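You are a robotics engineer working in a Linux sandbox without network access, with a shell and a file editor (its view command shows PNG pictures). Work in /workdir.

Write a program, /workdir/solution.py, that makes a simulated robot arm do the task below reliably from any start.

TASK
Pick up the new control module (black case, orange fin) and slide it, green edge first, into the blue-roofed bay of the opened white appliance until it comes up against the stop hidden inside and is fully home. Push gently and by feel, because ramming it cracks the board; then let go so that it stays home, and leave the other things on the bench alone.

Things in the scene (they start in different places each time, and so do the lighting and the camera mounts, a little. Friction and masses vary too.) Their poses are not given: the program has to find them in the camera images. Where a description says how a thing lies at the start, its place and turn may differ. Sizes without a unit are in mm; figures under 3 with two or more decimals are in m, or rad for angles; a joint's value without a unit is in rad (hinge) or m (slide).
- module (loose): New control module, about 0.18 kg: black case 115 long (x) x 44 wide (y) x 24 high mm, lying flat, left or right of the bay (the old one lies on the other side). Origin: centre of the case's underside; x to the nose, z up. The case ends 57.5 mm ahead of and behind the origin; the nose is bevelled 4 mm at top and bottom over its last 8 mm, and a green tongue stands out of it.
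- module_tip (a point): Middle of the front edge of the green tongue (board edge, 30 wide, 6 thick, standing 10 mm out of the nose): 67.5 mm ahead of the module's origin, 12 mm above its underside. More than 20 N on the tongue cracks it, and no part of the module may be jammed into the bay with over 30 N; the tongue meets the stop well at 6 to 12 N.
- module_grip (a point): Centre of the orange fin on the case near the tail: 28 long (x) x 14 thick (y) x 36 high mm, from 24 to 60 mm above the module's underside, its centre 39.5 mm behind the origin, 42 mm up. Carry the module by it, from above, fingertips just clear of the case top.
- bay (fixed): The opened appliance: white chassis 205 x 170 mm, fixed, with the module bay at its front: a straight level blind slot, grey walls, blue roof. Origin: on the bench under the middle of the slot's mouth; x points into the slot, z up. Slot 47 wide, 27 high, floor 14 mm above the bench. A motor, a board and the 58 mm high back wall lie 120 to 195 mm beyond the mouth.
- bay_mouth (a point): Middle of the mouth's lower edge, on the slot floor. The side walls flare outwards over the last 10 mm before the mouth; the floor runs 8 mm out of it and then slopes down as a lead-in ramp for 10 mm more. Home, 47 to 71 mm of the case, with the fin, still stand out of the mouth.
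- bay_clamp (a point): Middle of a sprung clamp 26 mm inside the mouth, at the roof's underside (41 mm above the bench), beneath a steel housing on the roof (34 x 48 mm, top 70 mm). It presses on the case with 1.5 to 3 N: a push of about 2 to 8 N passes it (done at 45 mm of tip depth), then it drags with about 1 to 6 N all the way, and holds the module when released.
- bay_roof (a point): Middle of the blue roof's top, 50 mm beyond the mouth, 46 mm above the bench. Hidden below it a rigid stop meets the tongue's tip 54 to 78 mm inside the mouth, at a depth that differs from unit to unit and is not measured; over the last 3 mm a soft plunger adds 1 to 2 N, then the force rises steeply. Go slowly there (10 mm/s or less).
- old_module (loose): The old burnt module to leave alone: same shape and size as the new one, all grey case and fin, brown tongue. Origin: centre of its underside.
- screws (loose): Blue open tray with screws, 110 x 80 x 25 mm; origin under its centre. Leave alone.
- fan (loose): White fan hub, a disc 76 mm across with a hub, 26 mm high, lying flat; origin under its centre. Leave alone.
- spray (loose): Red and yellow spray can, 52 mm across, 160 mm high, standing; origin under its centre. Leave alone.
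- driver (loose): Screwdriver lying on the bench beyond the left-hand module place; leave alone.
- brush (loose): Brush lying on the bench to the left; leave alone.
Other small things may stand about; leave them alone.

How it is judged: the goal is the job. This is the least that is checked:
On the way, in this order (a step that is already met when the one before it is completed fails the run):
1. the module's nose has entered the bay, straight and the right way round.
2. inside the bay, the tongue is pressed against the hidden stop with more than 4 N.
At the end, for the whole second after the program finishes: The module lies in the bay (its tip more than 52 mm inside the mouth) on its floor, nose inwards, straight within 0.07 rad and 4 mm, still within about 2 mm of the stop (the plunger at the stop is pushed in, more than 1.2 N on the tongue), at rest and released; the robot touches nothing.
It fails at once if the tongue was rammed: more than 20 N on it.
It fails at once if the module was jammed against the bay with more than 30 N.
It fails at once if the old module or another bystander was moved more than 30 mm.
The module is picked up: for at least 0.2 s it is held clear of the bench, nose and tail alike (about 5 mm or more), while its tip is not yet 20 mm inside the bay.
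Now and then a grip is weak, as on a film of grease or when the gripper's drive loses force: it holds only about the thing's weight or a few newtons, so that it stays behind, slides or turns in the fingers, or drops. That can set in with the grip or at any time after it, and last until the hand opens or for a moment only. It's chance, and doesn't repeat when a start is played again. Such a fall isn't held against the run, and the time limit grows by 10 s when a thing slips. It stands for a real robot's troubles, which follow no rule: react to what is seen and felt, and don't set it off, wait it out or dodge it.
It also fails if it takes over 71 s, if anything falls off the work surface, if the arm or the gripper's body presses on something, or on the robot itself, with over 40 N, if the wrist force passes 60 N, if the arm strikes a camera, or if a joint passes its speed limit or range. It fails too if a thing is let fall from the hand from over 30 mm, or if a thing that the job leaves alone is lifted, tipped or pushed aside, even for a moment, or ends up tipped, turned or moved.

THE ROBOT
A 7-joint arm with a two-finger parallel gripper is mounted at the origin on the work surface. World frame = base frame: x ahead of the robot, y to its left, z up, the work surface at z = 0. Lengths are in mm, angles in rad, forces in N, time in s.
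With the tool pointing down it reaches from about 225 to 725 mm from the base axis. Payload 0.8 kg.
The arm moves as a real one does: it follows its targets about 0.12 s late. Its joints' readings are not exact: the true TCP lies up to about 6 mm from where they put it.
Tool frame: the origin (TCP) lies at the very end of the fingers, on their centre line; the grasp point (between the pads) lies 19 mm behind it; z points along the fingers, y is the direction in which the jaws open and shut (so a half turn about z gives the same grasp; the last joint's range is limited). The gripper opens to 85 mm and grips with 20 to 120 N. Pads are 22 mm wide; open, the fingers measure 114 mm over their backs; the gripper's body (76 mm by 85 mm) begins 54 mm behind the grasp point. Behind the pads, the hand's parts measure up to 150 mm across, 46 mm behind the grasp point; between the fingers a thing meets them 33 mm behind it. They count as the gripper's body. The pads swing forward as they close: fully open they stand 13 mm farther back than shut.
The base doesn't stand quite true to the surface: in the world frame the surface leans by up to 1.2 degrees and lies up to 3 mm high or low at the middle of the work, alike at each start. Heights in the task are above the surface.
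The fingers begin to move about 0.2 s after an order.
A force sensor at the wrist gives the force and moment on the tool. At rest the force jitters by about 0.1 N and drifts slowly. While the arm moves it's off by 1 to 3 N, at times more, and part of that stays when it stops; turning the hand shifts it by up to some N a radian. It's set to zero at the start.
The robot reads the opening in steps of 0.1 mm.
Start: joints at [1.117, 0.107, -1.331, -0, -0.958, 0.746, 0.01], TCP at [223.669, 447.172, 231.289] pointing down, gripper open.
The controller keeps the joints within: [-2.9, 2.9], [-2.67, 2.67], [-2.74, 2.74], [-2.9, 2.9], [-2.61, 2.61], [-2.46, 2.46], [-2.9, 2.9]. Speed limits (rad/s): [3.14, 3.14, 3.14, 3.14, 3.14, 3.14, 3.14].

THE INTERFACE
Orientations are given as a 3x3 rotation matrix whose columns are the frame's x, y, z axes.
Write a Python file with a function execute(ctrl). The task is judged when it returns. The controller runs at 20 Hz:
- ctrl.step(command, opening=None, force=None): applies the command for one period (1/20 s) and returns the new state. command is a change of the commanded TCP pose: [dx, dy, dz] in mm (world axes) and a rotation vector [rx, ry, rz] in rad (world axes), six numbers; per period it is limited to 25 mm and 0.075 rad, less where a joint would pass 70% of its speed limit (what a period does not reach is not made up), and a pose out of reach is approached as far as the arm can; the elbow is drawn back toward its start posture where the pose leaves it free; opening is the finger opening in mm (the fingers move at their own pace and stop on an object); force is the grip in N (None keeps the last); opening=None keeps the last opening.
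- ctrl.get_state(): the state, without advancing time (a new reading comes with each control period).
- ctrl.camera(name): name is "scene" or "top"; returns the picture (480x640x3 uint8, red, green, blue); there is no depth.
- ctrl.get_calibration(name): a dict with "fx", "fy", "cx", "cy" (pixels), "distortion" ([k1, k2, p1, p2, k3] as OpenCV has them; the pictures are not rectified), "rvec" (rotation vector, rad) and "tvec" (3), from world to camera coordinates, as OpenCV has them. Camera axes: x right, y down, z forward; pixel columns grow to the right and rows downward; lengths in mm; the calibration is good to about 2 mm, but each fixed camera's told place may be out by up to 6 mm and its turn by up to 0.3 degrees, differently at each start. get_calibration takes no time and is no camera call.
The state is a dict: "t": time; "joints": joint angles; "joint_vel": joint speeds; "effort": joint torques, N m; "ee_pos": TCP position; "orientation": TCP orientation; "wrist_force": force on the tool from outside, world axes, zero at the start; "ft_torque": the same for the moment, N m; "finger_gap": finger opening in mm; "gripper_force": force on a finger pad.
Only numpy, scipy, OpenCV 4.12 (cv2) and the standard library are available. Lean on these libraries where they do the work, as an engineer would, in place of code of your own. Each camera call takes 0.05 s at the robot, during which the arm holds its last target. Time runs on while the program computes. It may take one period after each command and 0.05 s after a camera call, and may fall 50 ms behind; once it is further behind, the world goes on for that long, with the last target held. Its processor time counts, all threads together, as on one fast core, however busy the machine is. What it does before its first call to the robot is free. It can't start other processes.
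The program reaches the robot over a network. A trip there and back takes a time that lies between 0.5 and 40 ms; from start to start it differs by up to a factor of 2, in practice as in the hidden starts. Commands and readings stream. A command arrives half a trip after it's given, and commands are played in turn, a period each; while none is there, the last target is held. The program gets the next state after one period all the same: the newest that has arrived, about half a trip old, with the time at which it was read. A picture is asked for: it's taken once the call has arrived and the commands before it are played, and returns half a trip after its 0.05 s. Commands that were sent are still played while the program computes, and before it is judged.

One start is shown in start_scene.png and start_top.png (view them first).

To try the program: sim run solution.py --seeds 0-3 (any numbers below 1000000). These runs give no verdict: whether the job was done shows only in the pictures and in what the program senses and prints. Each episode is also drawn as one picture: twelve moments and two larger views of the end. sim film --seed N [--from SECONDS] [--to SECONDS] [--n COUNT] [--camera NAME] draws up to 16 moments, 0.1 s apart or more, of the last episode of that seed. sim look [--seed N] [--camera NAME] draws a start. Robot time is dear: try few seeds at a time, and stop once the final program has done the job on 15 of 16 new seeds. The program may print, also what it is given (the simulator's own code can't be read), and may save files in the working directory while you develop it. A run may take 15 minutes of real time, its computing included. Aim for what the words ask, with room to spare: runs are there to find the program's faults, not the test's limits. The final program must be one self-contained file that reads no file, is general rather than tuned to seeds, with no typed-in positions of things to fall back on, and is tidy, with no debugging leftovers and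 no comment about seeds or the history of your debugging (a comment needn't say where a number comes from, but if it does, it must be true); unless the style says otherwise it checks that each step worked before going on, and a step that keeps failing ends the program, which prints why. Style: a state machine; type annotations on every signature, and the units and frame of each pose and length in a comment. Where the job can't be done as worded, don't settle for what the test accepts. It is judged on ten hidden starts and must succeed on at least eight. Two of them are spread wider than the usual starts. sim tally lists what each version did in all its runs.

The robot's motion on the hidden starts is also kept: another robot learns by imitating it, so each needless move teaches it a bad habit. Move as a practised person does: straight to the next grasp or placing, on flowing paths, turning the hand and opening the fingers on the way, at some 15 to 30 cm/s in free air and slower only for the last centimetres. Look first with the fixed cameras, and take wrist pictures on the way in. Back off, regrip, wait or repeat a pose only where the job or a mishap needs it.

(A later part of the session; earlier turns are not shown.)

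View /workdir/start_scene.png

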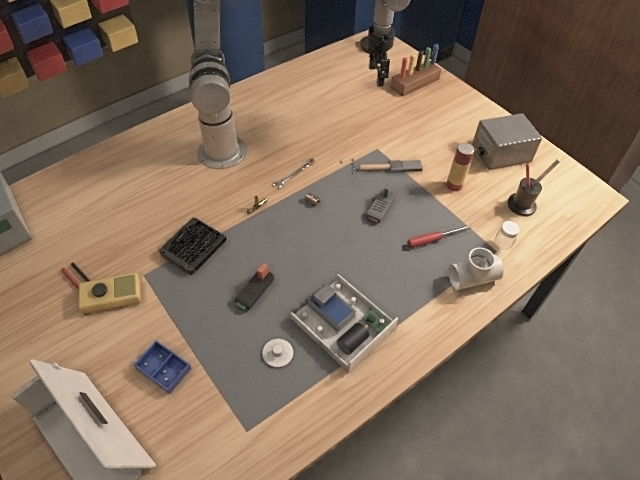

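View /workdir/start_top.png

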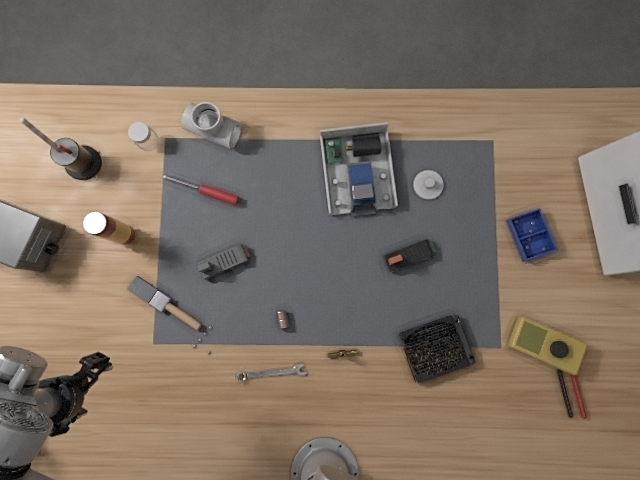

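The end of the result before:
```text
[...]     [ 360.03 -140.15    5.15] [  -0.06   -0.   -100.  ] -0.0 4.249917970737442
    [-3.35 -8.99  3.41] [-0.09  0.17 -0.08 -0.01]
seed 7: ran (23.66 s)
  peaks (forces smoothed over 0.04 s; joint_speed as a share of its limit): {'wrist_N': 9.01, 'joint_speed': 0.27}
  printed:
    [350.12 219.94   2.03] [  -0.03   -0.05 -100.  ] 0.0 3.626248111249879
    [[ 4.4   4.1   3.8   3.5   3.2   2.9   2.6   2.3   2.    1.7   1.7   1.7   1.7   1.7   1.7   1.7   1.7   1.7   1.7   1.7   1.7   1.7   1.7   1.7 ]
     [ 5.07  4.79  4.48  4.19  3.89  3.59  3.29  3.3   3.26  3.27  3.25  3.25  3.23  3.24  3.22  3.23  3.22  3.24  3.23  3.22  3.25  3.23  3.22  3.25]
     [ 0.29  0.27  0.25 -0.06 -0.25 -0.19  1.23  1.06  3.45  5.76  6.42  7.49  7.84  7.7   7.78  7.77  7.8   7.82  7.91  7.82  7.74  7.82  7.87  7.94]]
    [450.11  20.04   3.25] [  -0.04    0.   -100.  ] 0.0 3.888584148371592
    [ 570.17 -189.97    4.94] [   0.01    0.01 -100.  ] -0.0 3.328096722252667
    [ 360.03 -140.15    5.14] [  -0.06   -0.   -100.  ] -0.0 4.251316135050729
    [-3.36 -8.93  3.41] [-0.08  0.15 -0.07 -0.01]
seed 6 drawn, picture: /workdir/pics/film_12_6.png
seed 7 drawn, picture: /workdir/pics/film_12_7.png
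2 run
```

```bash
cd /workdir; cat > vis.py <<'E'
"""Pick up the new control module and slide it home into the appliance's bay.

Conventions: lengths in mm, angles in rad, forces in N, moments in N m, times in s.
A Pose is a 4x4 matrix from a thing's own frame to the world (robot base) frame.
Module and bay frames are those of the task. The hand frame has its origin at the TCP,
x along the tool's x and z up the fingers, so it is parallel to a module it holds.
"""
from __future__ import annotations

import itertools
from dataclasses import dataclass
from enum import Enum, auto
from typing import Any, Callable, Sequence

import cv2
import numpy as np
from scipy.interpolate import BPoly
from scipy.optimize import least_squares
from scipy.spatial import ConvexHull
from scipy.spatial.transform import Rotation

Array = np.ndarray
Pose = np.ndarray
Span = tuple[float, float]

cv2.setNumThreads(1)

# The bench top, world frame: z = a * x + b * y + c (mm).
BENCH_SEEN = (-0.0033, -0.009, 3.0)


# ---------------------------------------------------------------- geometry

def pose(xyz: Sequence[float] = (0, 0, 0), yaw: float = 0.0, pitch: float = 0.0) -> Pose:
    """Frame at xyz (mm) in its parent frame, turned by yaw, then pitched nose-down (rad)."""
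    cy, sy, cp, sp = np.cos(yaw), np.sin(yaw), np.cos(pitch), np.sin(pitch)
    return np.array([[cy * cp, -sy, cy * sp, xyz[0]], [sy * cp, cy, sy * sp, xyz[1]],
                     [-sp, 0, cp, xyz[2]], [0, 0, 0, 1]], float)


def nudge(change: Array) -> Pose:
    """Frame shifted by change[:3] (mm) and turned by the rotation vector change[3:] (rad)."""
    frame = pose(change[:3])
    frame[:3, :3] = cv2.Rodrigues(np.asarray(change[3:], float))[0]
    return frame


def apply(frame: Pose, points: Array) -> Array:
    """Points (mm) of a frame, expressed in its parent frame."""
    return points @ frame[:3, :3].T + frame[:3, 3]


def relative(reference: Pose, frame: Pose) -> Pose:
    """A world pose expressed in the frame `reference`."""
    return np.linalg.solve(reference, frame)


def yaw_of(frame: Pose) -> float:
    return float(np.arctan2(frame[1, 0], frame[0, 0]))


def pitch_of(frame: Pose) -> float:
    return float(-np.arcsin(frame[2, 0]))


def wrap(angle: float) -> float:
    return (angle + np.pi) % (2 * np.pi) - np.pi


def plane_frame(a: float, b: float, c: float) -> Pose:
    """World pose of a frame lying in the plane z = a * x + b * y + c (mm)."""
    return nudge(np.array([0, 0, c, b, -a, 0]))


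def box(x: Span, y: Span, z: Span) -> Array:
    """Corners of a box (mm, in the frame of the thing it belongs to)."""
    return np.array(list(itertools.product(x, y, z)), float)


class Shape:
    """A thing made of convex parts, with its edges cut into short pieces (mm, own frame)."""

    def __init__(self, parts: Sequence[Array], blockers: Sequence[Array] = (), piece: float = 12.0) -> None:
        """Blockers hide edges like parts do, but their own edges are not looked for."""
        self.faces = [ConvexHull(corners).equations for corners in (*parts, *blockers)]
        pieces = []
        for corners in parts:
            planes = np.unique(ConvexHull(corners).equations.round(6), axis=0)
            on_plane = np.abs(corners @ planes[:, :3].T + planes[:, 3]) < 1e-2
            for i, j in itertools.combinations(range(len(corners)), 2):
                length = np.linalg.norm(corners[j] - corners[i])
                if (on_plane[i] & on_plane[j]).sum() >= 2 and length >= 9:
                    count = max(1, round(length / piece))
                    share = np.linspace(2 / length, 1 - 2 / length, 5 * count).reshape(count, 5, 1)
                    pieces.extend(corners[i] + share * (corners[j] - corners[i]))
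        self.pieces = np.array(pieces)

    def hides(self, points: Array, eye: Array) -> Array:
        """Which points the shape hides from the eye (all mm, own frame)."""
        hidden = np.zeros(len(points), bool)
        for planes in self.faces:
            height = points @ planes[:, :3].T + planes[:, 3] + 0.1
            rate = (eye - points) @ planes[:, :3].T + 1e-9
            crossing = -height / rate
            enters = np.where(rate < 0, crossing, 0).max(axis=1)
            leaves = np.where(rate > 0, crossing, 1).min(axis=1)
            hidden |= enters < leaves
        return hidden


BENCH = plane_frame(*BENCH_SEEN)

# Shapes in their own frames, mm.
MODULE = Shape([
    np.vstack([box((-57.5, 49.5), (-22, 22), (0, 24)), box((57.5, 57.5), (-22, 22), (4, 20))[:4]]),  # case
    box((57.5, 67.5), (-15, 15), (9, 15)),  # tongue
    box((-53.5, -25.5), (-7, 7), (24, 60)),  # fin
])
BAY = Shape([
    box((0, 100), (-24, 24), (41, 46)),  # roof
    box((9, 43), (-24, 24), (46, 70)),  # clamp housing
    box((-10, 191), (81, 85), (3, 30)),  # left wall
    box((-10, 191), (-85, -81), (3, 30)),  # right wall
    box((191, 195), (-85, 85), (3, 58)),  # back wall
], blockers=[
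    box((0, 104), (-28, 28), (0, 45)),  # slot walls
    box((122, 170), (-62, 10), (0, 46)),  # motor
], piece=20.0)

# Spots of known colour: (colour, weight, points in the thing's frame, mm).
# The first point anchors the search.
Marks = Sequence[tuple[str, float, Array]]
MODULE_MARKS: Marks = [
    ("orange", 0.35, np.array([(-39.5, 0, 60), (-48, 0, 60), (-31, 0, 60)])),
    ("green", 0.25, np.array([(63, y, 15) for y in (-9, 0, 9)])),
    ("dark", 0.40, np.array([(x, y, 24) for x in (-8, 16, 42) for y in (-16, 16)])),
]
BAY_MARKS: Marks = [
    ("blue", 0.4, np.array([(78, 0, 46)] + [(x, y, 46) for x in (65, 94) for y in (-18, 18)])),
    ("white", 0.4, np.array([(x, y, 30) for x in (5, 60, 115) for y in (-83, 83)]
                            + [(193, y, 58) for y in (-60, 0, 60)])),
    ("green", 0.1, np.array([(130, 66, 16), (165, 42, 16)])),
    ("dark", 0.1, np.array([(146, y, 48) for y in (-45, -10)])),
]


# ---------------------------------------------------------------- vision

class Camera:
    """A fixed camera and its latest picture."""

    def __init__(self, calibration: dict[str, Any]) -> None:
        self.focal = np.array([calibration["fx"], calibration["fy"]])  # px
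        self.principal = np.array([calibration["cx"], calibration["cy"]])  # px
        self.distortion = np.asarray(calibration["distortion"], float)
        self.pose = np.linalg.inv(nudge(np.r_[calibration["tvec"], calibration["rvec"]]))
        self.picture = np.zeros((1, 1, 3), np.float32)
        self.grey = 1.0  # brightness of the bench mat

    def show(self, picture: Array) -> None:
        self.picture = picture.astype(np.float32)
        self.grey = float(np.median(self.sample(self.project(WORK_AREA[::41])).mean(axis=-1)))

    def project(self, points: Array) -> Array:
        """Pixels of world points (mm)."""
        local = (points - self.pose[:3, 3]) @ self.pose[:3, :3]
        x, y = local[..., 0] / local[..., 2], local[..., 1] / local[..., 2]
        k1, k2, p1, p2, k3 = self.distortion
        r2 = x * x + y * y
        scale = 1 + r2 * (k1 + r2 * (k2 + r2 * k3)) + 2 * (p1 * y + p2 * x)
        return np.stack([x * scale + p2 * r2, y * scale + p1 * r2], axis=-1) * self.focal + self.principal

    def sample(self, pixels: Array) -> Array:
        """Interpolated red, green and blue at the given pixels."""
        flat = pixels.reshape(-1, 2).astype(np.float32)
        grid = np.resize(flat, (len(flat) // 1024 + 1, 1024, 2))  # remap limits the side lengths
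        colours = cv2.remap(self.picture, grid, None, cv2.INTER_CUBIC, borderMode=cv2.BORDER_REPLICATE)
        return colours.reshape(-1, 3)[:len(flat)].reshape(*pixels.shape[:-1], 3)

    def likeness(self, colour: str, points: Array) -> Array:
        """How much the picture shows a colour at world points (mm), from 0 to 1."""
        rgb = np.maximum(self.sample(self.project(points)), 8)
        red, blue = np.log(rgb[..., 0] / rgb[..., 1]), np.log(rgb[..., 2] / rgb[..., 1])
        light = np.log(rgb[..., 1] / self.grey)
        if colour == "orange":
            margins = [(red - 0.2) / 0.15, (0.8 - red) / 0.2, (-0.1 - blue) / 0.15]
        elif colour == "green":
            margins = [(-0.05 - red) / 0.15, (0.08 - blue) / 0.12]
        elif colour == "blue":
            margins = [(blue - 0.12) / 0.2]
        elif colour == "white":
            margins = [(light - 0.1) / 0.35, (0.18 - red) / 0.08]
        else:
            margins = [(-0.08 - light) / 0.3, (0.3 - abs(red)) / 0.15, (0.35 - abs(blue)) / 0.15]
        return np.clip(np.min(margins, axis=0), 0, 1)

    def find_edges(self, pieces: Array, reach: float) -> tuple[Array, Array, Array]:
        """Look up to `reach` px across each edge piece (world, mm) for a step in colour.

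        Returns the steps' pixels, the edges' normals in the picture, and weights from 0 to 1.
        """
        pixels = self.project(pieces)
        along = pixels[:, -1] - pixels[:, 0]
        length = np.linalg.norm(along, axis=1)
        normal = along[:, ::-1] * (1, -1) / length[:, None]
        offsets = np.arange(-reach - 0.6, reach + 0.61, 0.2)
        profile = self.sample(pixels[:, :, None] + offsets[:, None] * normal[:, None, None]).mean(axis=1)
        profile += 1.5 * (profile - profile.mean(axis=-1, keepdims=True))  # hue counts more than shade
        step = np.linalg.norm(profile[:, 5:] - profile[:, :-5], axis=-1)
        offsets = (offsets[:-5] + 0.5)[1:-1]
        left, middle, right = step[:, :-2], step[:, 1:-1], step[:, 2:]
        peaks = np.where((middle > left) & (middle >= right), middle, 0)
        best = np.arange(len(pieces)), np.argmax(peaks * np.exp(-1.5 * (offsets / reach) ** 2), axis=1)
        bend = np.maximum((2 * middle - left - right)[best], 1e-3)
        shift = offsets[best[1]] + 0.1 * np.clip((right - left)[best] / bend, -1, 1)
        weight = np.clip((peaks[best] - 6) / 40, 0, 1) * np.clip(length / 3, 0, 1)
        return pixels[:, 2] + shift[:, None] * normal, normal, weight


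def grid(x: Sequence[float], y: Sequence[float], z: Sequence[float]) -> Array:
    """All combinations of the coordinates, as points (mm)."""
    return np.stack(np.meshgrid(x, y, z), axis=-1).reshape(-1, 3).astype(float)


# The part of the bench within the arm's reach where things are looked for (bench frame, mm).
WORK_AREA = grid(np.arange(230, 800, 4), np.arange(-500, 501, 4), [0])


def match(cameras: Sequence[Camera], marks: Marks, poses: Array) -> Array:
    """How well a thing's colours fit the pictures at each of the world poses, from 0 to 1."""
    score = np.zeros(len(poses))
    for colour, weight, points in marks:
        world = points @ poses[:, :3, :3].transpose(0, 2, 1) + poses[:, None, :3, 3]
        score += weight * np.mean([camera.likeness(colour, world).mean(axis=1) for camera in cameras], axis=0)
    return score / sum(weight for _, weight, _ in marks)


def best_match(cameras: Sequence[Camera], marks: Marks, poses: Array) -> tuple[Pose, float]:
    """The world pose that fits best, and its score."""
    score = match(cameras, marks, poses)
    return poses[np.argmax(score)], float(score.max())


def search_bench(cameras: Sequence[Camera], marks: Marks, area: Array, keep: int) -> tuple[Pose, float]:
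    """World pose and score of a thing lying flat, its anchor over the area (bench frame, mm)."""
    colour, _, (anchor, *_) = marks[0]
    spots = area + (0, 0, anchor[2])
    likeness = np.sum([camera.likeness(colour, apply(BENCH, spots)) for camera in cameras], axis=0)
    spots = spots[np.argsort(-likeness)[:keep]]
    turns = np.array([pose(yaw=yaw) @ pose(-anchor) for yaw in np.radians(np.arange(0, 360, 4))])
    poses = np.tile(turns, (len(spots), 1, 1, 1))
    poses[..., :3, 3] += spots[:, None]
    return best_match(cameras, marks, BENCH @ poses.reshape(-1, 4, 4))


def fit_edges(cameras: Sequence[Camera], shape: Shape, guess: Pose, spread: Sequence[float],
              covers: Sequence[tuple[Shape, Pose]] = ()) -> Pose:
    """Refine a world pose until the shape's visible edges lie on those in the pictures.

    spread: how far the guess may be off along (mm) and about (rad) the shape's own axes.
    covers: other shapes, with their world poses, that may stand in the way.
    """
    spread = np.asarray(spread, float)
    change = np.zeros(6)  # in units of the spread
    for reach in (3.0, 2.4, 1.6, 1.2, 1.2):
        current = guess @ nudge(change * spread)
        moved = [guess @ nudge((change + 0.01 * axis) * spread) for axis in np.eye(6)]
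        rows = []
        for camera in cameras:
            middles = apply(current, shape.pieces[:, 2])
            hidden = np.zeros(len(middles), bool)
            for cover, where in [(shape, current), *covers]:
                inverse = np.linalg.inv(where)
                hidden |= cover.hides(apply(inverse, middles), apply(inverse, camera.pose[:3, 3]))
            pieces = shape.pieces[~hidden]
            found, normal, weight = camera.find_edges(apply(current, pieces), reach)
            now = camera.project(middles[~hidden])
            slopes = [((camera.project(apply(m, pieces[:, 2])) - now) * normal).sum(axis=1) / 0.01 for m in moved]
            rows.append(np.column_stack([*slopes, ((found - now) * normal).sum(axis=1), weight]))
        table = np.vstack(rows)
        slope, miss, weight = table[:, :6], table[:, 6], table[:, 7]
        step = np.zeros(6)
        for _ in range(6):  # least squares, reweighted so that stray edges count for little
            trust = weight / (1 + ((miss - slope @ step) / (0.35 * reach)) ** 2) ** 2 / 0.5 ** 2
            step = np.linalg.solve((slope.T * trust) @ slope + np.eye(6), (slope.T * trust) @ miss - change)
        change += step
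    return guess @ nudge(change * spread)
E
cat > tv.py <<'E'
import pickle,time
from vis import *
np.set_printoptions(precision=2,suppress=True,linewidth=200)
def draw(cam,shape,T,r,s=480,covers=(),c=None):
    P=shape.pieces;W=apply(T,P);hid=np.zeros(len(P),bool)
    for cv,wh in[(shape,T),*covers]:
        I=np.linalg.inv(wh);hid|=cv.hides(apply(I,W[:,2]),apply(I,cam.pose[:3,3]))
    px=cam.project(W);c=px.reshape(-1,2).mean(0).round().astype(int);k=s/(2*r)
    im=cv2.resize(cam.picture[c[1]-r:c[1]+r,c[0]-r:c[0]+r,::-1].astype(np.uint8),(s,s),interpolation=cv2.INTER_CUBIC)
    for p in px[~hid]:
        q=((p-c+r+.5)*k-.5).round().astype(int);cv2.line(im,tuple(q[1]),tuple(q[3]),(0,255,255),1)
    return im
f=lambda T:np.r_[T[:3,3],np.degrees(yaw_of(T))]
if __name__=="__main__":
  A=[];B=[];Z=[]
  for i in range(8):
    d=pickle.load(open(f"data/s{i}.pkl","rb"));C=[Camera(d[n+"_cal"]) for n in("top","scene")]
    t=time.process_time()
    for c,n in zip(C,("top","scene")):c.show(d[n][0])
    b,sc=search_bench(C[:1],BAY_MARKS,WORK_AREA,900);t1=time.process_time()
    FL=(6,6,1e-3,1e-5,1e-5,.05)
    bt=fit_edges(C[:1],BAY,b,FL)
    bs,s2=best_match(C[1:],BAY_MARKS,np.array([bt@pose(p) for p in grid(np.arange(-24,25,2),np.arange(-24,25,2),[0])]))
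    bs=fit_edges(C[1:],BAY,bs,FL)
    m,sm=search_bench(C,MODULE_MARKS,WORK_AREA,200);t2=time.process_time()
    mt=fit_edges(C[:1],MODULE,m,FL);ms=fit_edges(C[1:],MODULE,bs@np.linalg.inv(bt)@mt,FL)
    print(i,"%.2f %.2f %.2f"%(sc,s2,sm),f(bt),f(bs)-f(bt),f(mt),f(ms)-f(mt),"%.2f %.2f"%(t1-t,t2-t1),C[0].grey,C[1].grey)
    for a,b_ in((bt,bs),(mt,ms)):
        o1,o2=C[0].pose[:3,3],C[1].pose[:3,3];d1,d2=a[:3,3]-o1,b_[:3,3]-o2;s=np.linalg.lstsq(np.c_[d1,-d2],o2-o1,rcond=None)[0];Z.append(o1+s[0]*d1)
    A.append(np.vstack([draw(C[0],BAY,bt,58),draw(C[1],BAY,bs,58)]));B.append(np.vstack([draw(C[0],MODULE,mt,36),draw(C[1],MODULE,ms,36)]))
  print(np.array(Z).reshape(-1,6))
  cv2.imwrite("z1.png",np.hstack(A[:4]));cv2.imwrite("z2.png",np.vstack([np.hstack(B[:4]),np.hstack(B[4:])]))
E
python3 tv.py
```

View /workdir/z1.png

View /workdir/z2.png

```text
0 0.98 0.60 0.82 [563.55  -1.3    1.15 -16.39] [-10.26   3.07   0.01  -0.51] [ 525.92 -353.55    4.45  114.06] [-11.61   0.71   0.03   0.2 ] 0.20 0.05 110.00418090820312 111.8625259399414
1 0.91 0.77 0.73 [632.78  14.33   0.78  15.31] [ 7.68 -9.4   0.06 -0.25] [589.47 256.28  -1.25 166.36] [ 8.92 -9.67  0.06  0.21] 0.15 0.05 103.46078491210938 115.55931854248047
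2 0.94 0.57 0.84 [627.3   60.01   0.39 -13.98] [-7.03  4.32 -0.02 -0.15] [ 555.07 -281.97    3.71   -9.94] [-6.34  1.4   0.01  4.07] 0.14 0.05 103.7303466796875 114.4517593383789
3 0.90 0.65 0.82 [ 639.58 -107.76    1.86    3.01] [ 0.59  1.68 -0.02 -0.07] [ 548.41 -327.49    4.14  103.33] [ 1.44  3.47 -0.04 -0.03] 0.14 0.05 107.55348205566406 132.76553344726562
4 0.92 0.58 0.74 [606.03 -76.9    1.69 -14.63] [ 1.04  1.86 -0.02  0.18] [549.91 212.44  -0.73  79.5 ] [-3.7   4.39 -0.03 -0.09] 0.14 0.05 107.25344848632812 117.66511535644531
5 0.91 0.74 0.77 [590.06 -40.39   1.42  -7.59] [ 1.41 -3.43  0.03  0.14] [ 456.07 -280.65    4.02  106.35] [ 2.41 -0.62 -0.   -2.02] 0.13 0.05 104.99613952636719 111.31507873535156
6 0.71 0.37 0.74 [561.19  71.23   0.51  -4.13] [ 3.47  1.99 -0.03 -0.04] [ 464.29 -227.46    3.51 -146.77] [ 0.31  6.91 -0.06  1.76] 0.13 0.05 107.49050903320312 115.65176391601562
7 0.96 0.56 0.70 [515.72  27.48   1.05  -9.03] [-0.63  4.87 -0.04 -0.66] [595.78 206.68  -0.83 -55.46] [-0.68  5.77 -0.05  0.25] 0.14 0.05 108.99114227294922 117.44442749023438
[[ 561.44   -1.33   14.21  524.35 -350.01   16.47]
 [ 635.92   14.42  -12.89  592.32  259.3   -15.92]
 [ 625.16   59.71   10.33  553.95 -280.16   10.87]
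 [ 639.47 -107.72    2.35  548.24 -327.15    5.38]
 [ 606.03  -76.9     1.7   548.91  211.31    5.54]
 [ 590.75  -40.57   -2.24  456.28 -281.34    1.27]
 [ 561.56   71.41   -2.16  463.98 -226.53    8.61]
 [ 515.23   27.39    4.59  595.05  206.05    2.75]]
```

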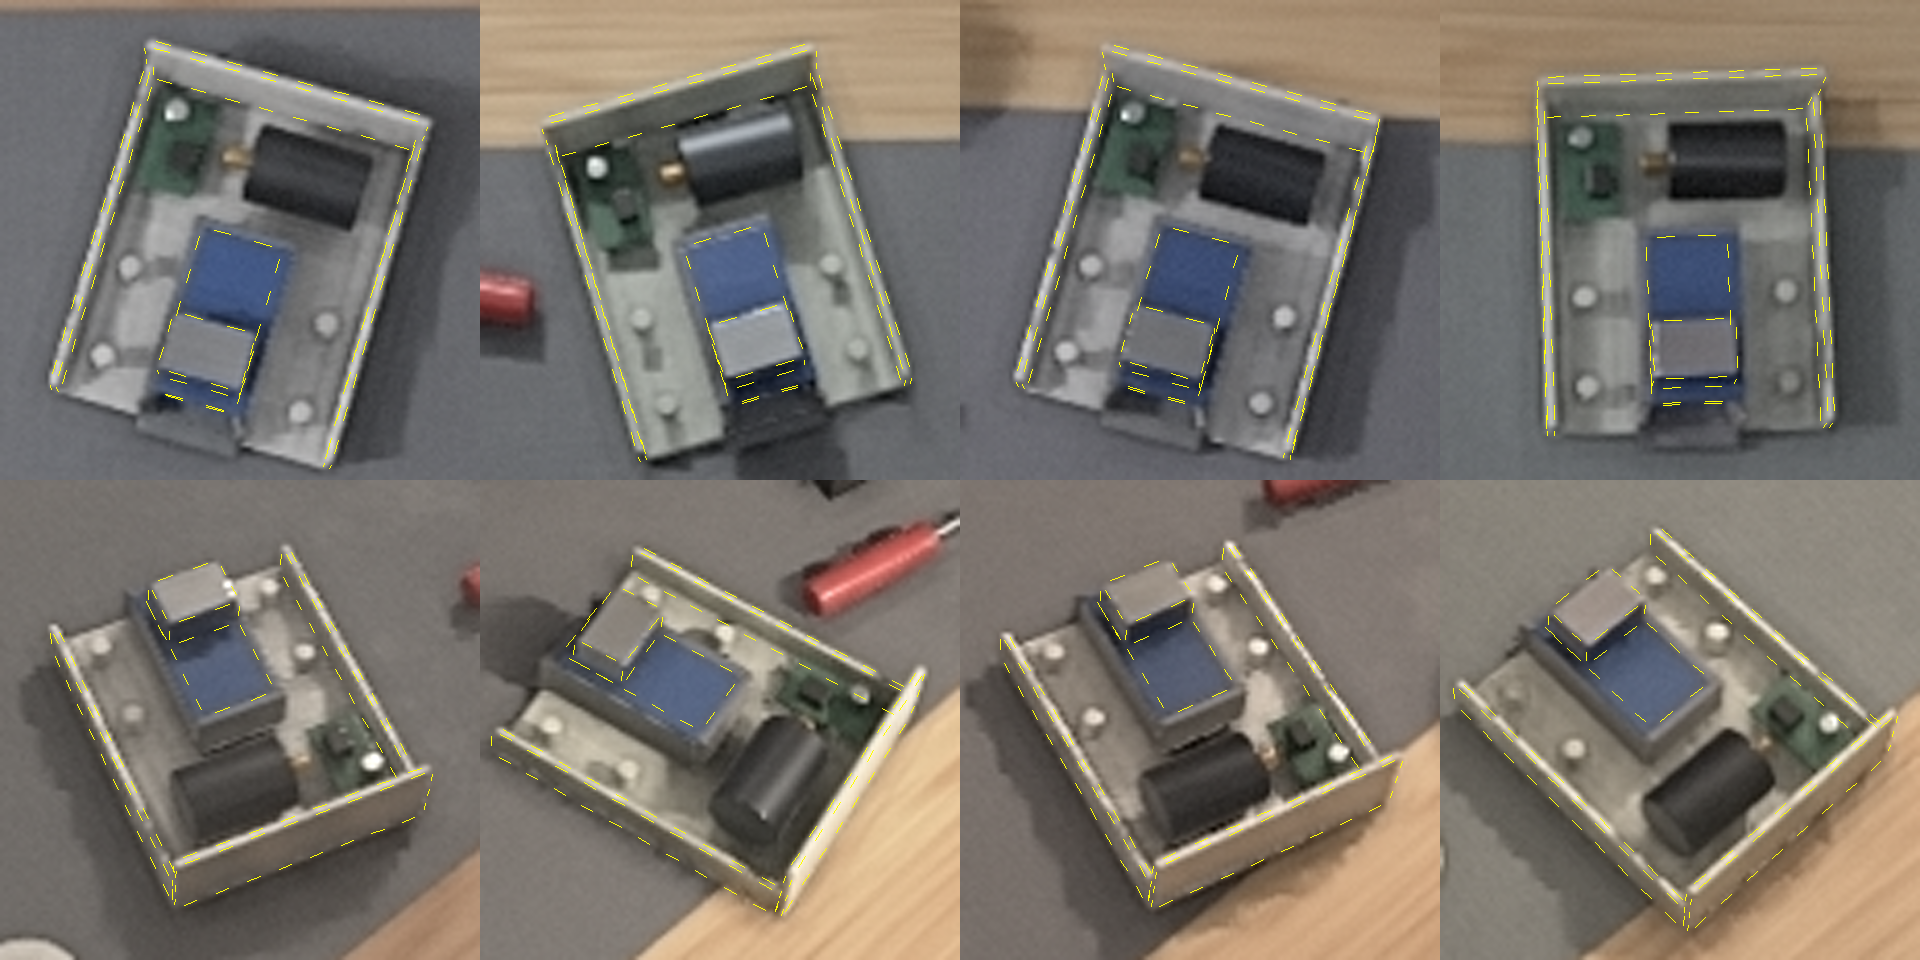

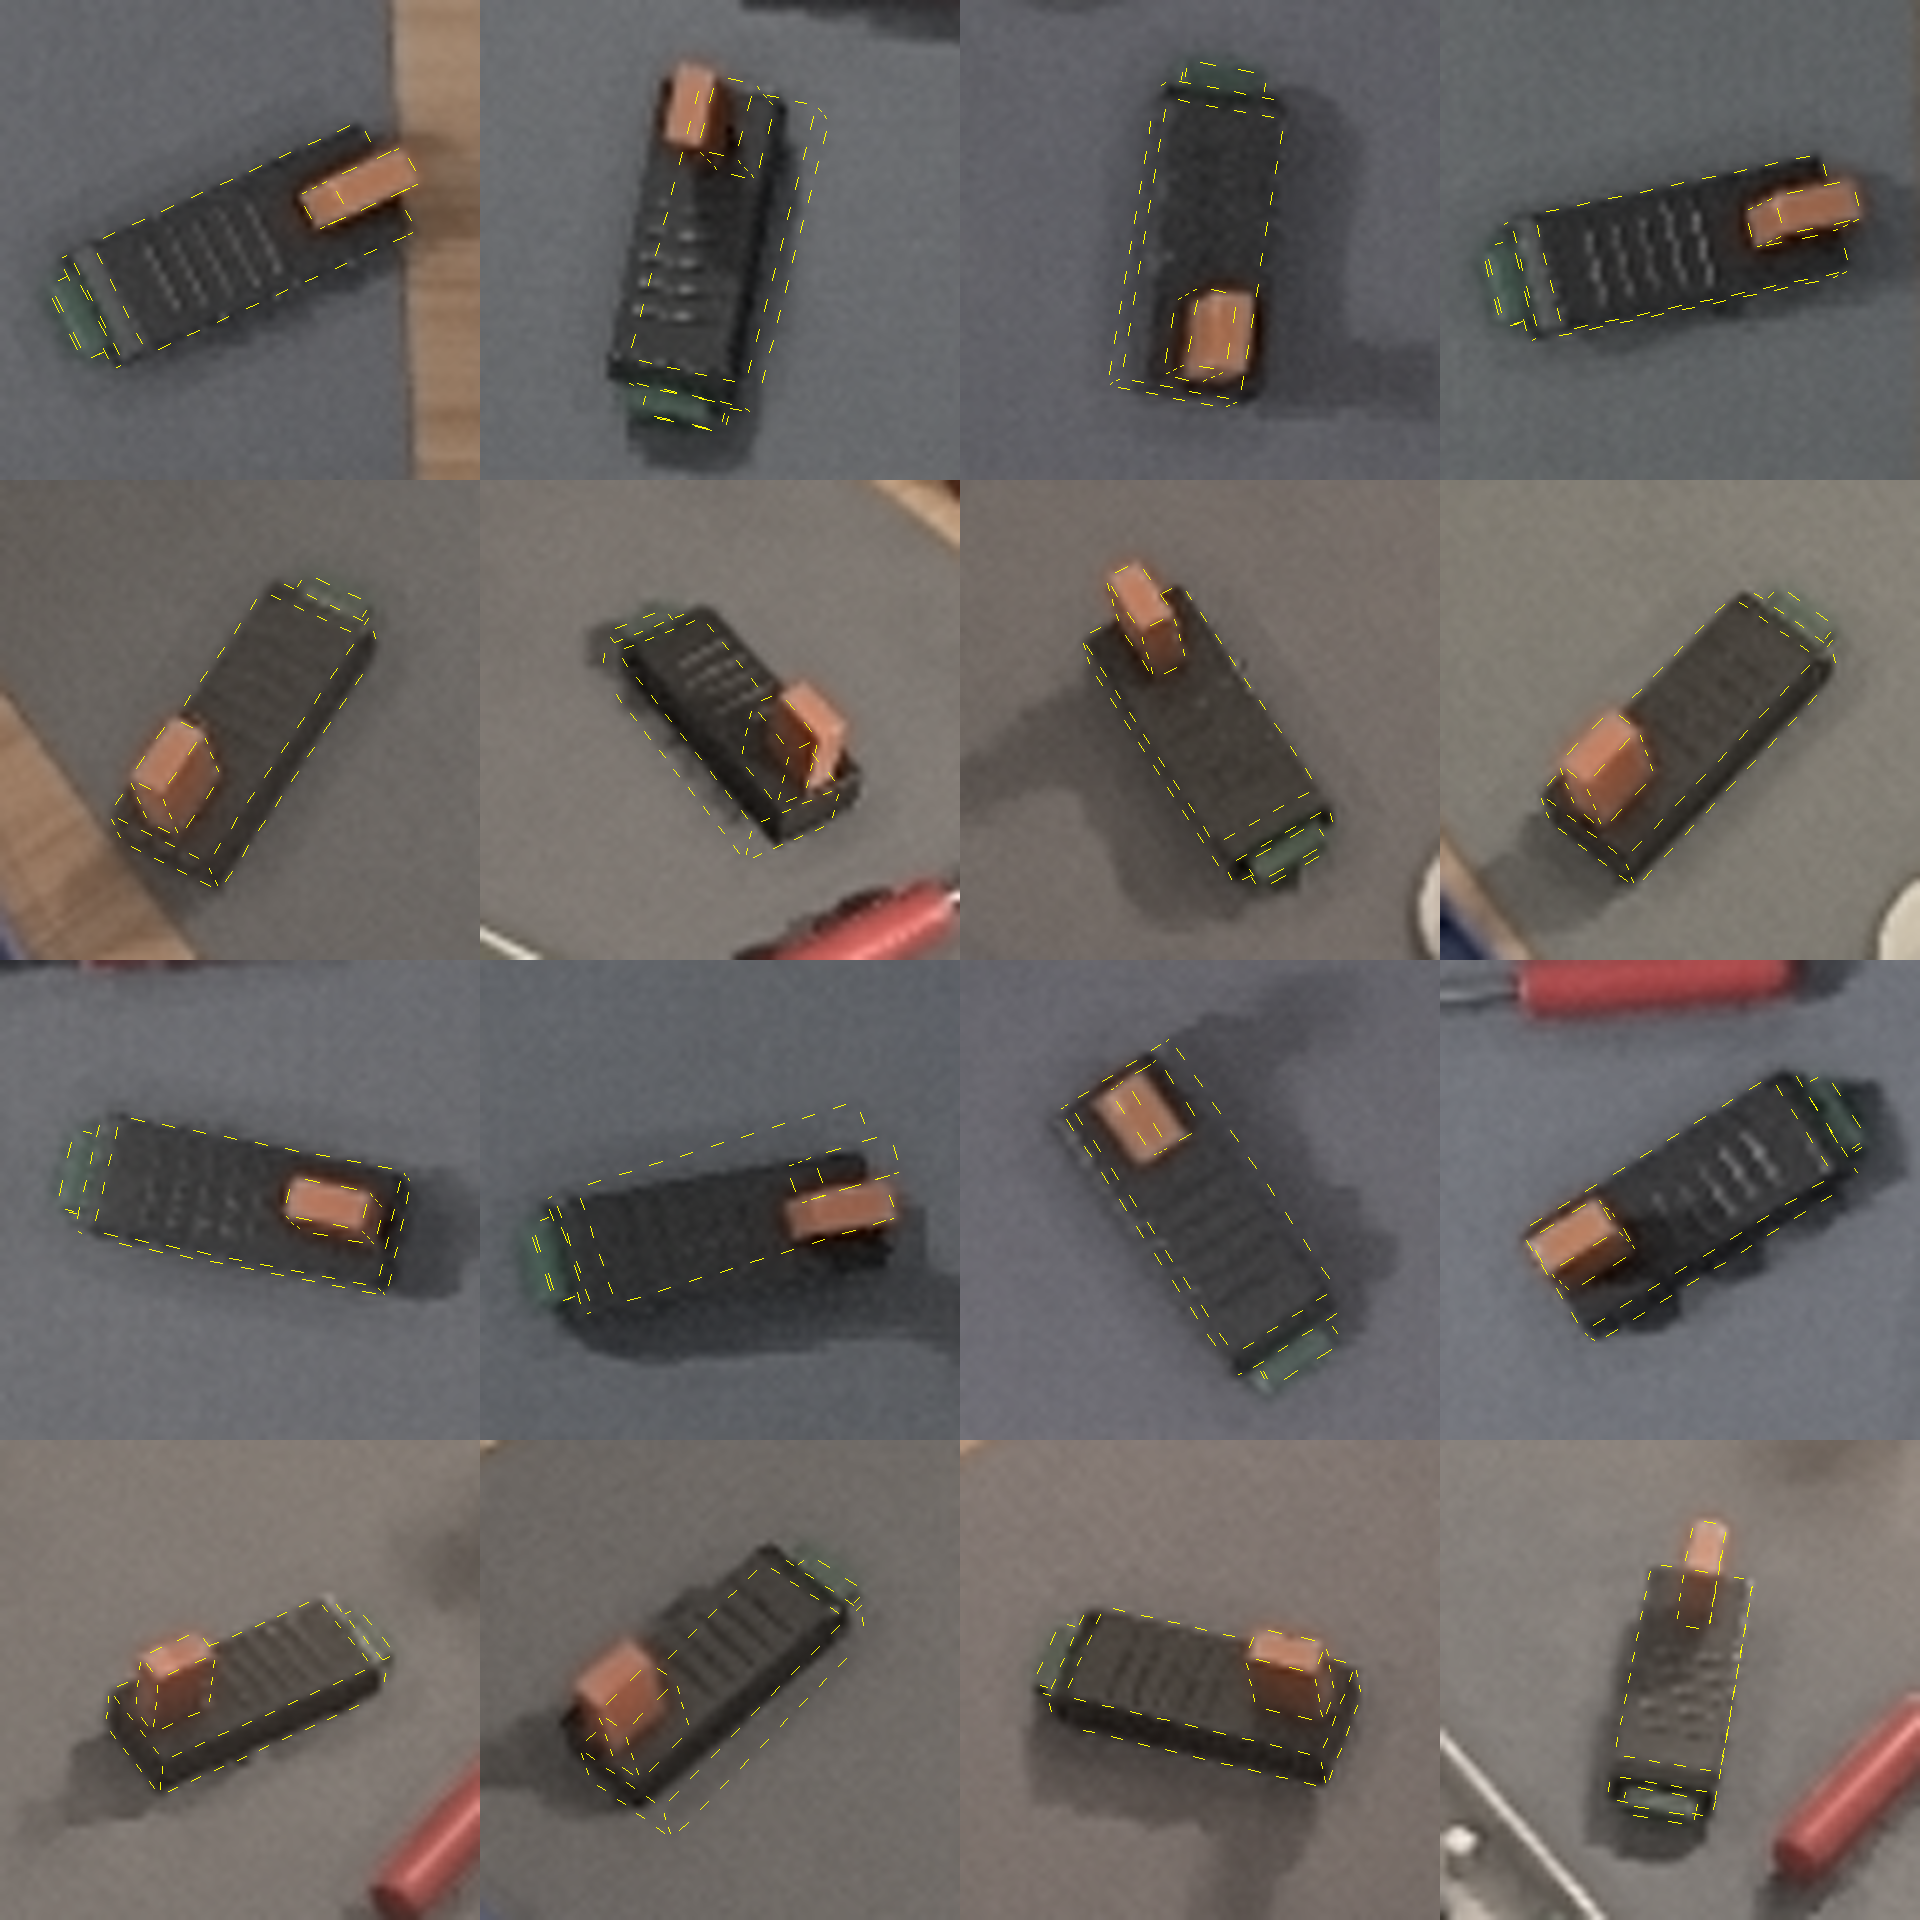

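```bash
cd /workdir; python3 - <<'E'
s=open("vis.py").read()
a=s.index("class Shape:");b=s.index("    def hides(")
s=s[:a]+'''class Shape:
    """A thing made of convex parts, with its edges cut into short pieces (mm, own frame)."""

    def __init__(self, parts: Sequence[Array], blockers: Sequence[Array] = (),
                 piece: float = 12.0, creases: bool = False) -> None:
        """Blockers only hide edges. Without creases, only the parts' outlines are looked for."""
        self.faces = [ConvexHull(corners).equations for corners in (*parts, *blockers)]
        self.creases = creases
        pieces, flanks = [], []
        for corners in parts:
            planes = np.unique(ConvexHull(corners).equations.round(6), axis=0)
            on_plane = np.abs(corners @ planes[:, :3].T + planes[:, 3]) < 1e-2
            for i, j in itertools.combinations(range(len(corners)), 2):
                length, shared = np.linalg.norm(corners[j] - corners[i]), on_plane[i] & on_plane[j]
                if shared.sum() == 2 and length >= 9:
                    count = max(1, round(length / piece))
                    share = np.linspace(2 / length, 1 - 2 / length, 5 * count).reshape(count, 5, 1)
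                    pieces.extend(corners[i] + share * (corners[j] - corners[i]))
                    flanks.extend([planes[shared]] * count)
        self.pieces, self.flanks = np.array(pieces), np.array(flanks)

    def edges_seen_from(self, eye: Array) -> Array:
        """The edge pieces that show to the eye (all mm, own frame)."""
        on_outline = (self.flanks @ np.r_[eye, 1] > 0).sum(axis=1) == 1
        return self.pieces[(on_outline | self.creases) & ~self.hides(self.pieces[:, 2], eye)]

'''+s[b:]
a=s.index("BAY = Shape(");b=s.index("# ------",a)
s=s[:a]+'''BAY = Shape([
    box((9, 43), (-24, 24), (46, 70)),  # clamp housing
    box((-10, 191), (81, 85), (0, 30)),  # left wall
    box((-10, 191), (-85, -81), (0, 30)),  # right wall
    box((191, 195), (-85, 85), (0, 58)),  # back wall
], blockers=[
    box((0, 104), (-28, 28), (0, 46)),  # slot
    box((122, 170), (-62, 10), (0, 46)),  # motor
    box((-11, 196), (-86, 86), (-1, 3)),  # base plate, whose edges are lost in shadows
], piece=20.0, creases=True)

# Spots of known colour: (colour, weight, points in the thing's frame, mm).
Marks = Sequence[tuple[str, float, Array]]
MODULE_MARKS: Marks = [
    ("orange", 0.35, grid((-52, -27), (-5.5, 5.5), (27, 43, 59))),
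    ("green", 0.25, grid((61, 65), (-12, 0, 12), [14])),
    ("dark", 0.40, grid((-5, 12, 29, 46), (-20, 20), (3, 22))),
]
BAY_MARKS: Marks = [
    ("blue", 0.4, grid((62, 78, 95), (-20, 20), [46])),
    ("white", 0.25, grid((5, 40, 75, 110, 145), (-83, 83), [30])),
    ("white", 0.15, grid([193], (-70, -25, 25, 70), [58])),
    ("green", 0.1, grid((126, 145), [68], [20])),
    ("dark", 0.1, grid([146], (-50, -5), [40])),
]


'''+s[b:]
a=s.index("def grid(");b=s.index("# The part of the bench");g=s[a:b];s=s[:a]+s[b:];s=s.replace("class Shape:",g+"class Shape:")
a=s.index("def search_bench(");b=s.index("def fit_edges(")
s=s[:a]+'''def search_bench(cameras: Sequence[Camera], marks: Marks, keep: int) -> Pose:
    """Rough world pose of a thing lying flat, tried at the `keep` places richest in its first colour."""
    colour, _, points = marks[0]
    anchor = points.mean(axis=0)
    spots = WORK_AREA + (0, 0, anchor[2])
    likeness = np.sum([camera.likeness(colour, apply(BENCH, spots)) for camera in cameras], axis=0)
    spots = spots[np.argsort(-likeness)[:keep]]
    turns = np.array([pose(yaw=yaw) @ pose(-anchor) for yaw in np.radians(np.arange(0, 360, 5))])
    poses = np.tile(turns, (len(spots), 1, 1, 1))
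    poses[..., :3, 3] += spots[:, None]
    return best_match(cameras, marks, BENCH @ poses.reshape(-1, 4, 4))[0]


def fit_colours(cameras: Sequence[Camera], marks: Marks, guess: Pose, spread: Sequence[float]) -> tuple[Pose, float]:
    """The best world pose within `spread` of the guess, along (mm) and about (rad) its axes, and its score."""
    free = np.flatnonzero(spread)

    def poses(values: Array) -> Array:
        change = np.zeros((len(values), 6))
        change[:, free] = values
        frames = np.tile(np.eye(4), (len(values), 1, 1))
        frames[:, :3, 3], frames[:, :3, :3] = change[:, :3], Rotation.from_rotvec(change[:, 3:]).as_matrix()
        return guess @ frames

    best = differential_evolution(lambda values: -match(cameras, marks, poses(values.T)),
                                  [(-spread[i], spread[i]) for i in free], x0=np.zeros(len(free)), maxiter=20,
                                  popsize=20, vectorized=True, updating="deferred", polish=False, seed=0)
    return poses(best.x[None])[0], float(-best.fun)


'''+s[b:]
s=s.replace("import least_squares","import differential_evolution")
a=s.index("            middles = apply(current");b=s.index("            slopes =")
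s=s[:a]+'''            pieces = shape.edges_seen_from(relative(current, camera.pose)[:3, 3])
            for cover, where in covers:
                middles = apply(relative(where, current), pieces[:, 2])
                pieces = pieces[~cover.hides(middles, relative(where, camera.pose)[:3, 3])]
            found, normal, weight = camera.find_edges(apply(current, pieces), reach)
            now = camera.project(apply(current, pieces[:, 2]))
'''+s[b:]
s=s.replace("(3.0, 2.4, 1.6, 1.2, 1.2)","(2.0, 1.6, 1.2, 1.2)")
open("vis.py","w").write(s)
s=open("tv.py").read()
a=s.index("    b,sc=");b=s.index("    print(i,")
s=s[:a]+'''    b=search_bench(C[:1],BAY_MARKS,900);t1=time.process_time()
    FL=(4,4,0,0,0,.04)
    b,sc=fit_colours(C[:1],BAY_MARKS,b,(8,8,0,0,0,.08))
    bt=fit_edges(C[:1],BAY,b,FL)
    bs,s2=fit_colours(C[1:],BAY_MARKS,bt,(25,25,0,0,0,0))
    bs=fit_edges(C[1:],BAY,bs,FL)
    C[1].pose=bt@np.linalg.inv(bs)@C[1].pose
    m=search_bench(C,MODULE_MARKS,200)
    m,sm=fit_colours(C,MODULE_MARKS,m,(10,10,0,0,0,.2));t2=time.process_time()
    mt=fit_edges(C[:1],MODULE,m,FL);ms=fit_edges(C[1:],MODULE,m,FL)
'''+s[b:]
s=s.replace("draw(C[1],BAY,bs,58)","draw(C[1],BAY,bt,58)").replace("  print(np.array(Z).reshape(-1,6))\n","").replace(",C[0].grey,C[1].grey",",f(m)-f(mt)")
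open("tv.py","w").write(s)
E
python3 tv.py
```

View /workdir/z2.png

```text
0 0.99 0.58 0.76 [563.21  -1.31   1.15 -16.72] [-10.16   3.4    0.    -0.21] [ 525.82 -353.57    4.45  114.45] [-0.24 -3.02  0.03  0.48] 0.19 0.12 [ 2.1  -1.23  0.    2.83]
1 0.91 0.71 0.71 [631.29  14.32   0.79  15.36] [ 9.21 -9.38  0.05 -0.36] [593.54 266.5   -1.36 170.37] [-4.18  0.11  0.01  1.38] 0.16 0.11 [ 0.12 -0.95  0.01  2.68]
2 0.98 0.56 0.74 [627.09  59.7    0.39 -13.84] [-7.49  4.83 -0.02 -0.26] [ 554.96 -282.88    3.71  -10.26] [ 2.98 -2.91  0.02  4.23] 0.14 0.11 [ 1.23 -0.99  0.    0.52]
3 0.93 0.58 0.78 [ 639.35 -107.82    1.86    3.08] [ 0.52  2.16 -0.02 -0.32] [ 549.33 -329.65    4.15  103.97] [ 0.63  2.9  -0.03  0.22] 0.16 0.12 [ 3.02  0.68 -0.02  1.48]
4 0.93 0.54 0.58 [605.67 -77.05   1.69 -14.58] [ 1.24  2.15 -0.02  0.06] [550.12 212.36  -0.73  79.01] [-5.23  2.37 -0.   -0.23] 0.15 0.11 [-2.38 -1.34  0.02 -0.74]
5 0.97 0.74 0.74 [589.62 -40.43   1.42  -7.53] [ 1.87 -3.23  0.02  0.03] [ 445.75 -277.83    4.03   99.95] [-1.47 -1.16  0.02  0.45] 0.15 0.11 [ 2.39 -1.02  0.    2.97]
6 0.79 0.41 0.62 [560.8   71.01   0.51  -4.06] [ 3.64  2.18 -0.03 -0.14] [ 464.4  -227.57    3.52 -146.34] [-2.11  4.07 -0.03  2.04] 0.16 0.11 [ 1.53  3.25 -0.03  0.99]
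7 0.98 0.53 0.62 [515.37  27.44   1.05  -9.23] [-0.5   5.22 -0.05 -0.58] [595.62 206.69  -0.83 -55.43] [-1.53  0.61 -0.    0.83] 0.15 0.10 [-0.55 -3.67  0.03 -0.09]
```

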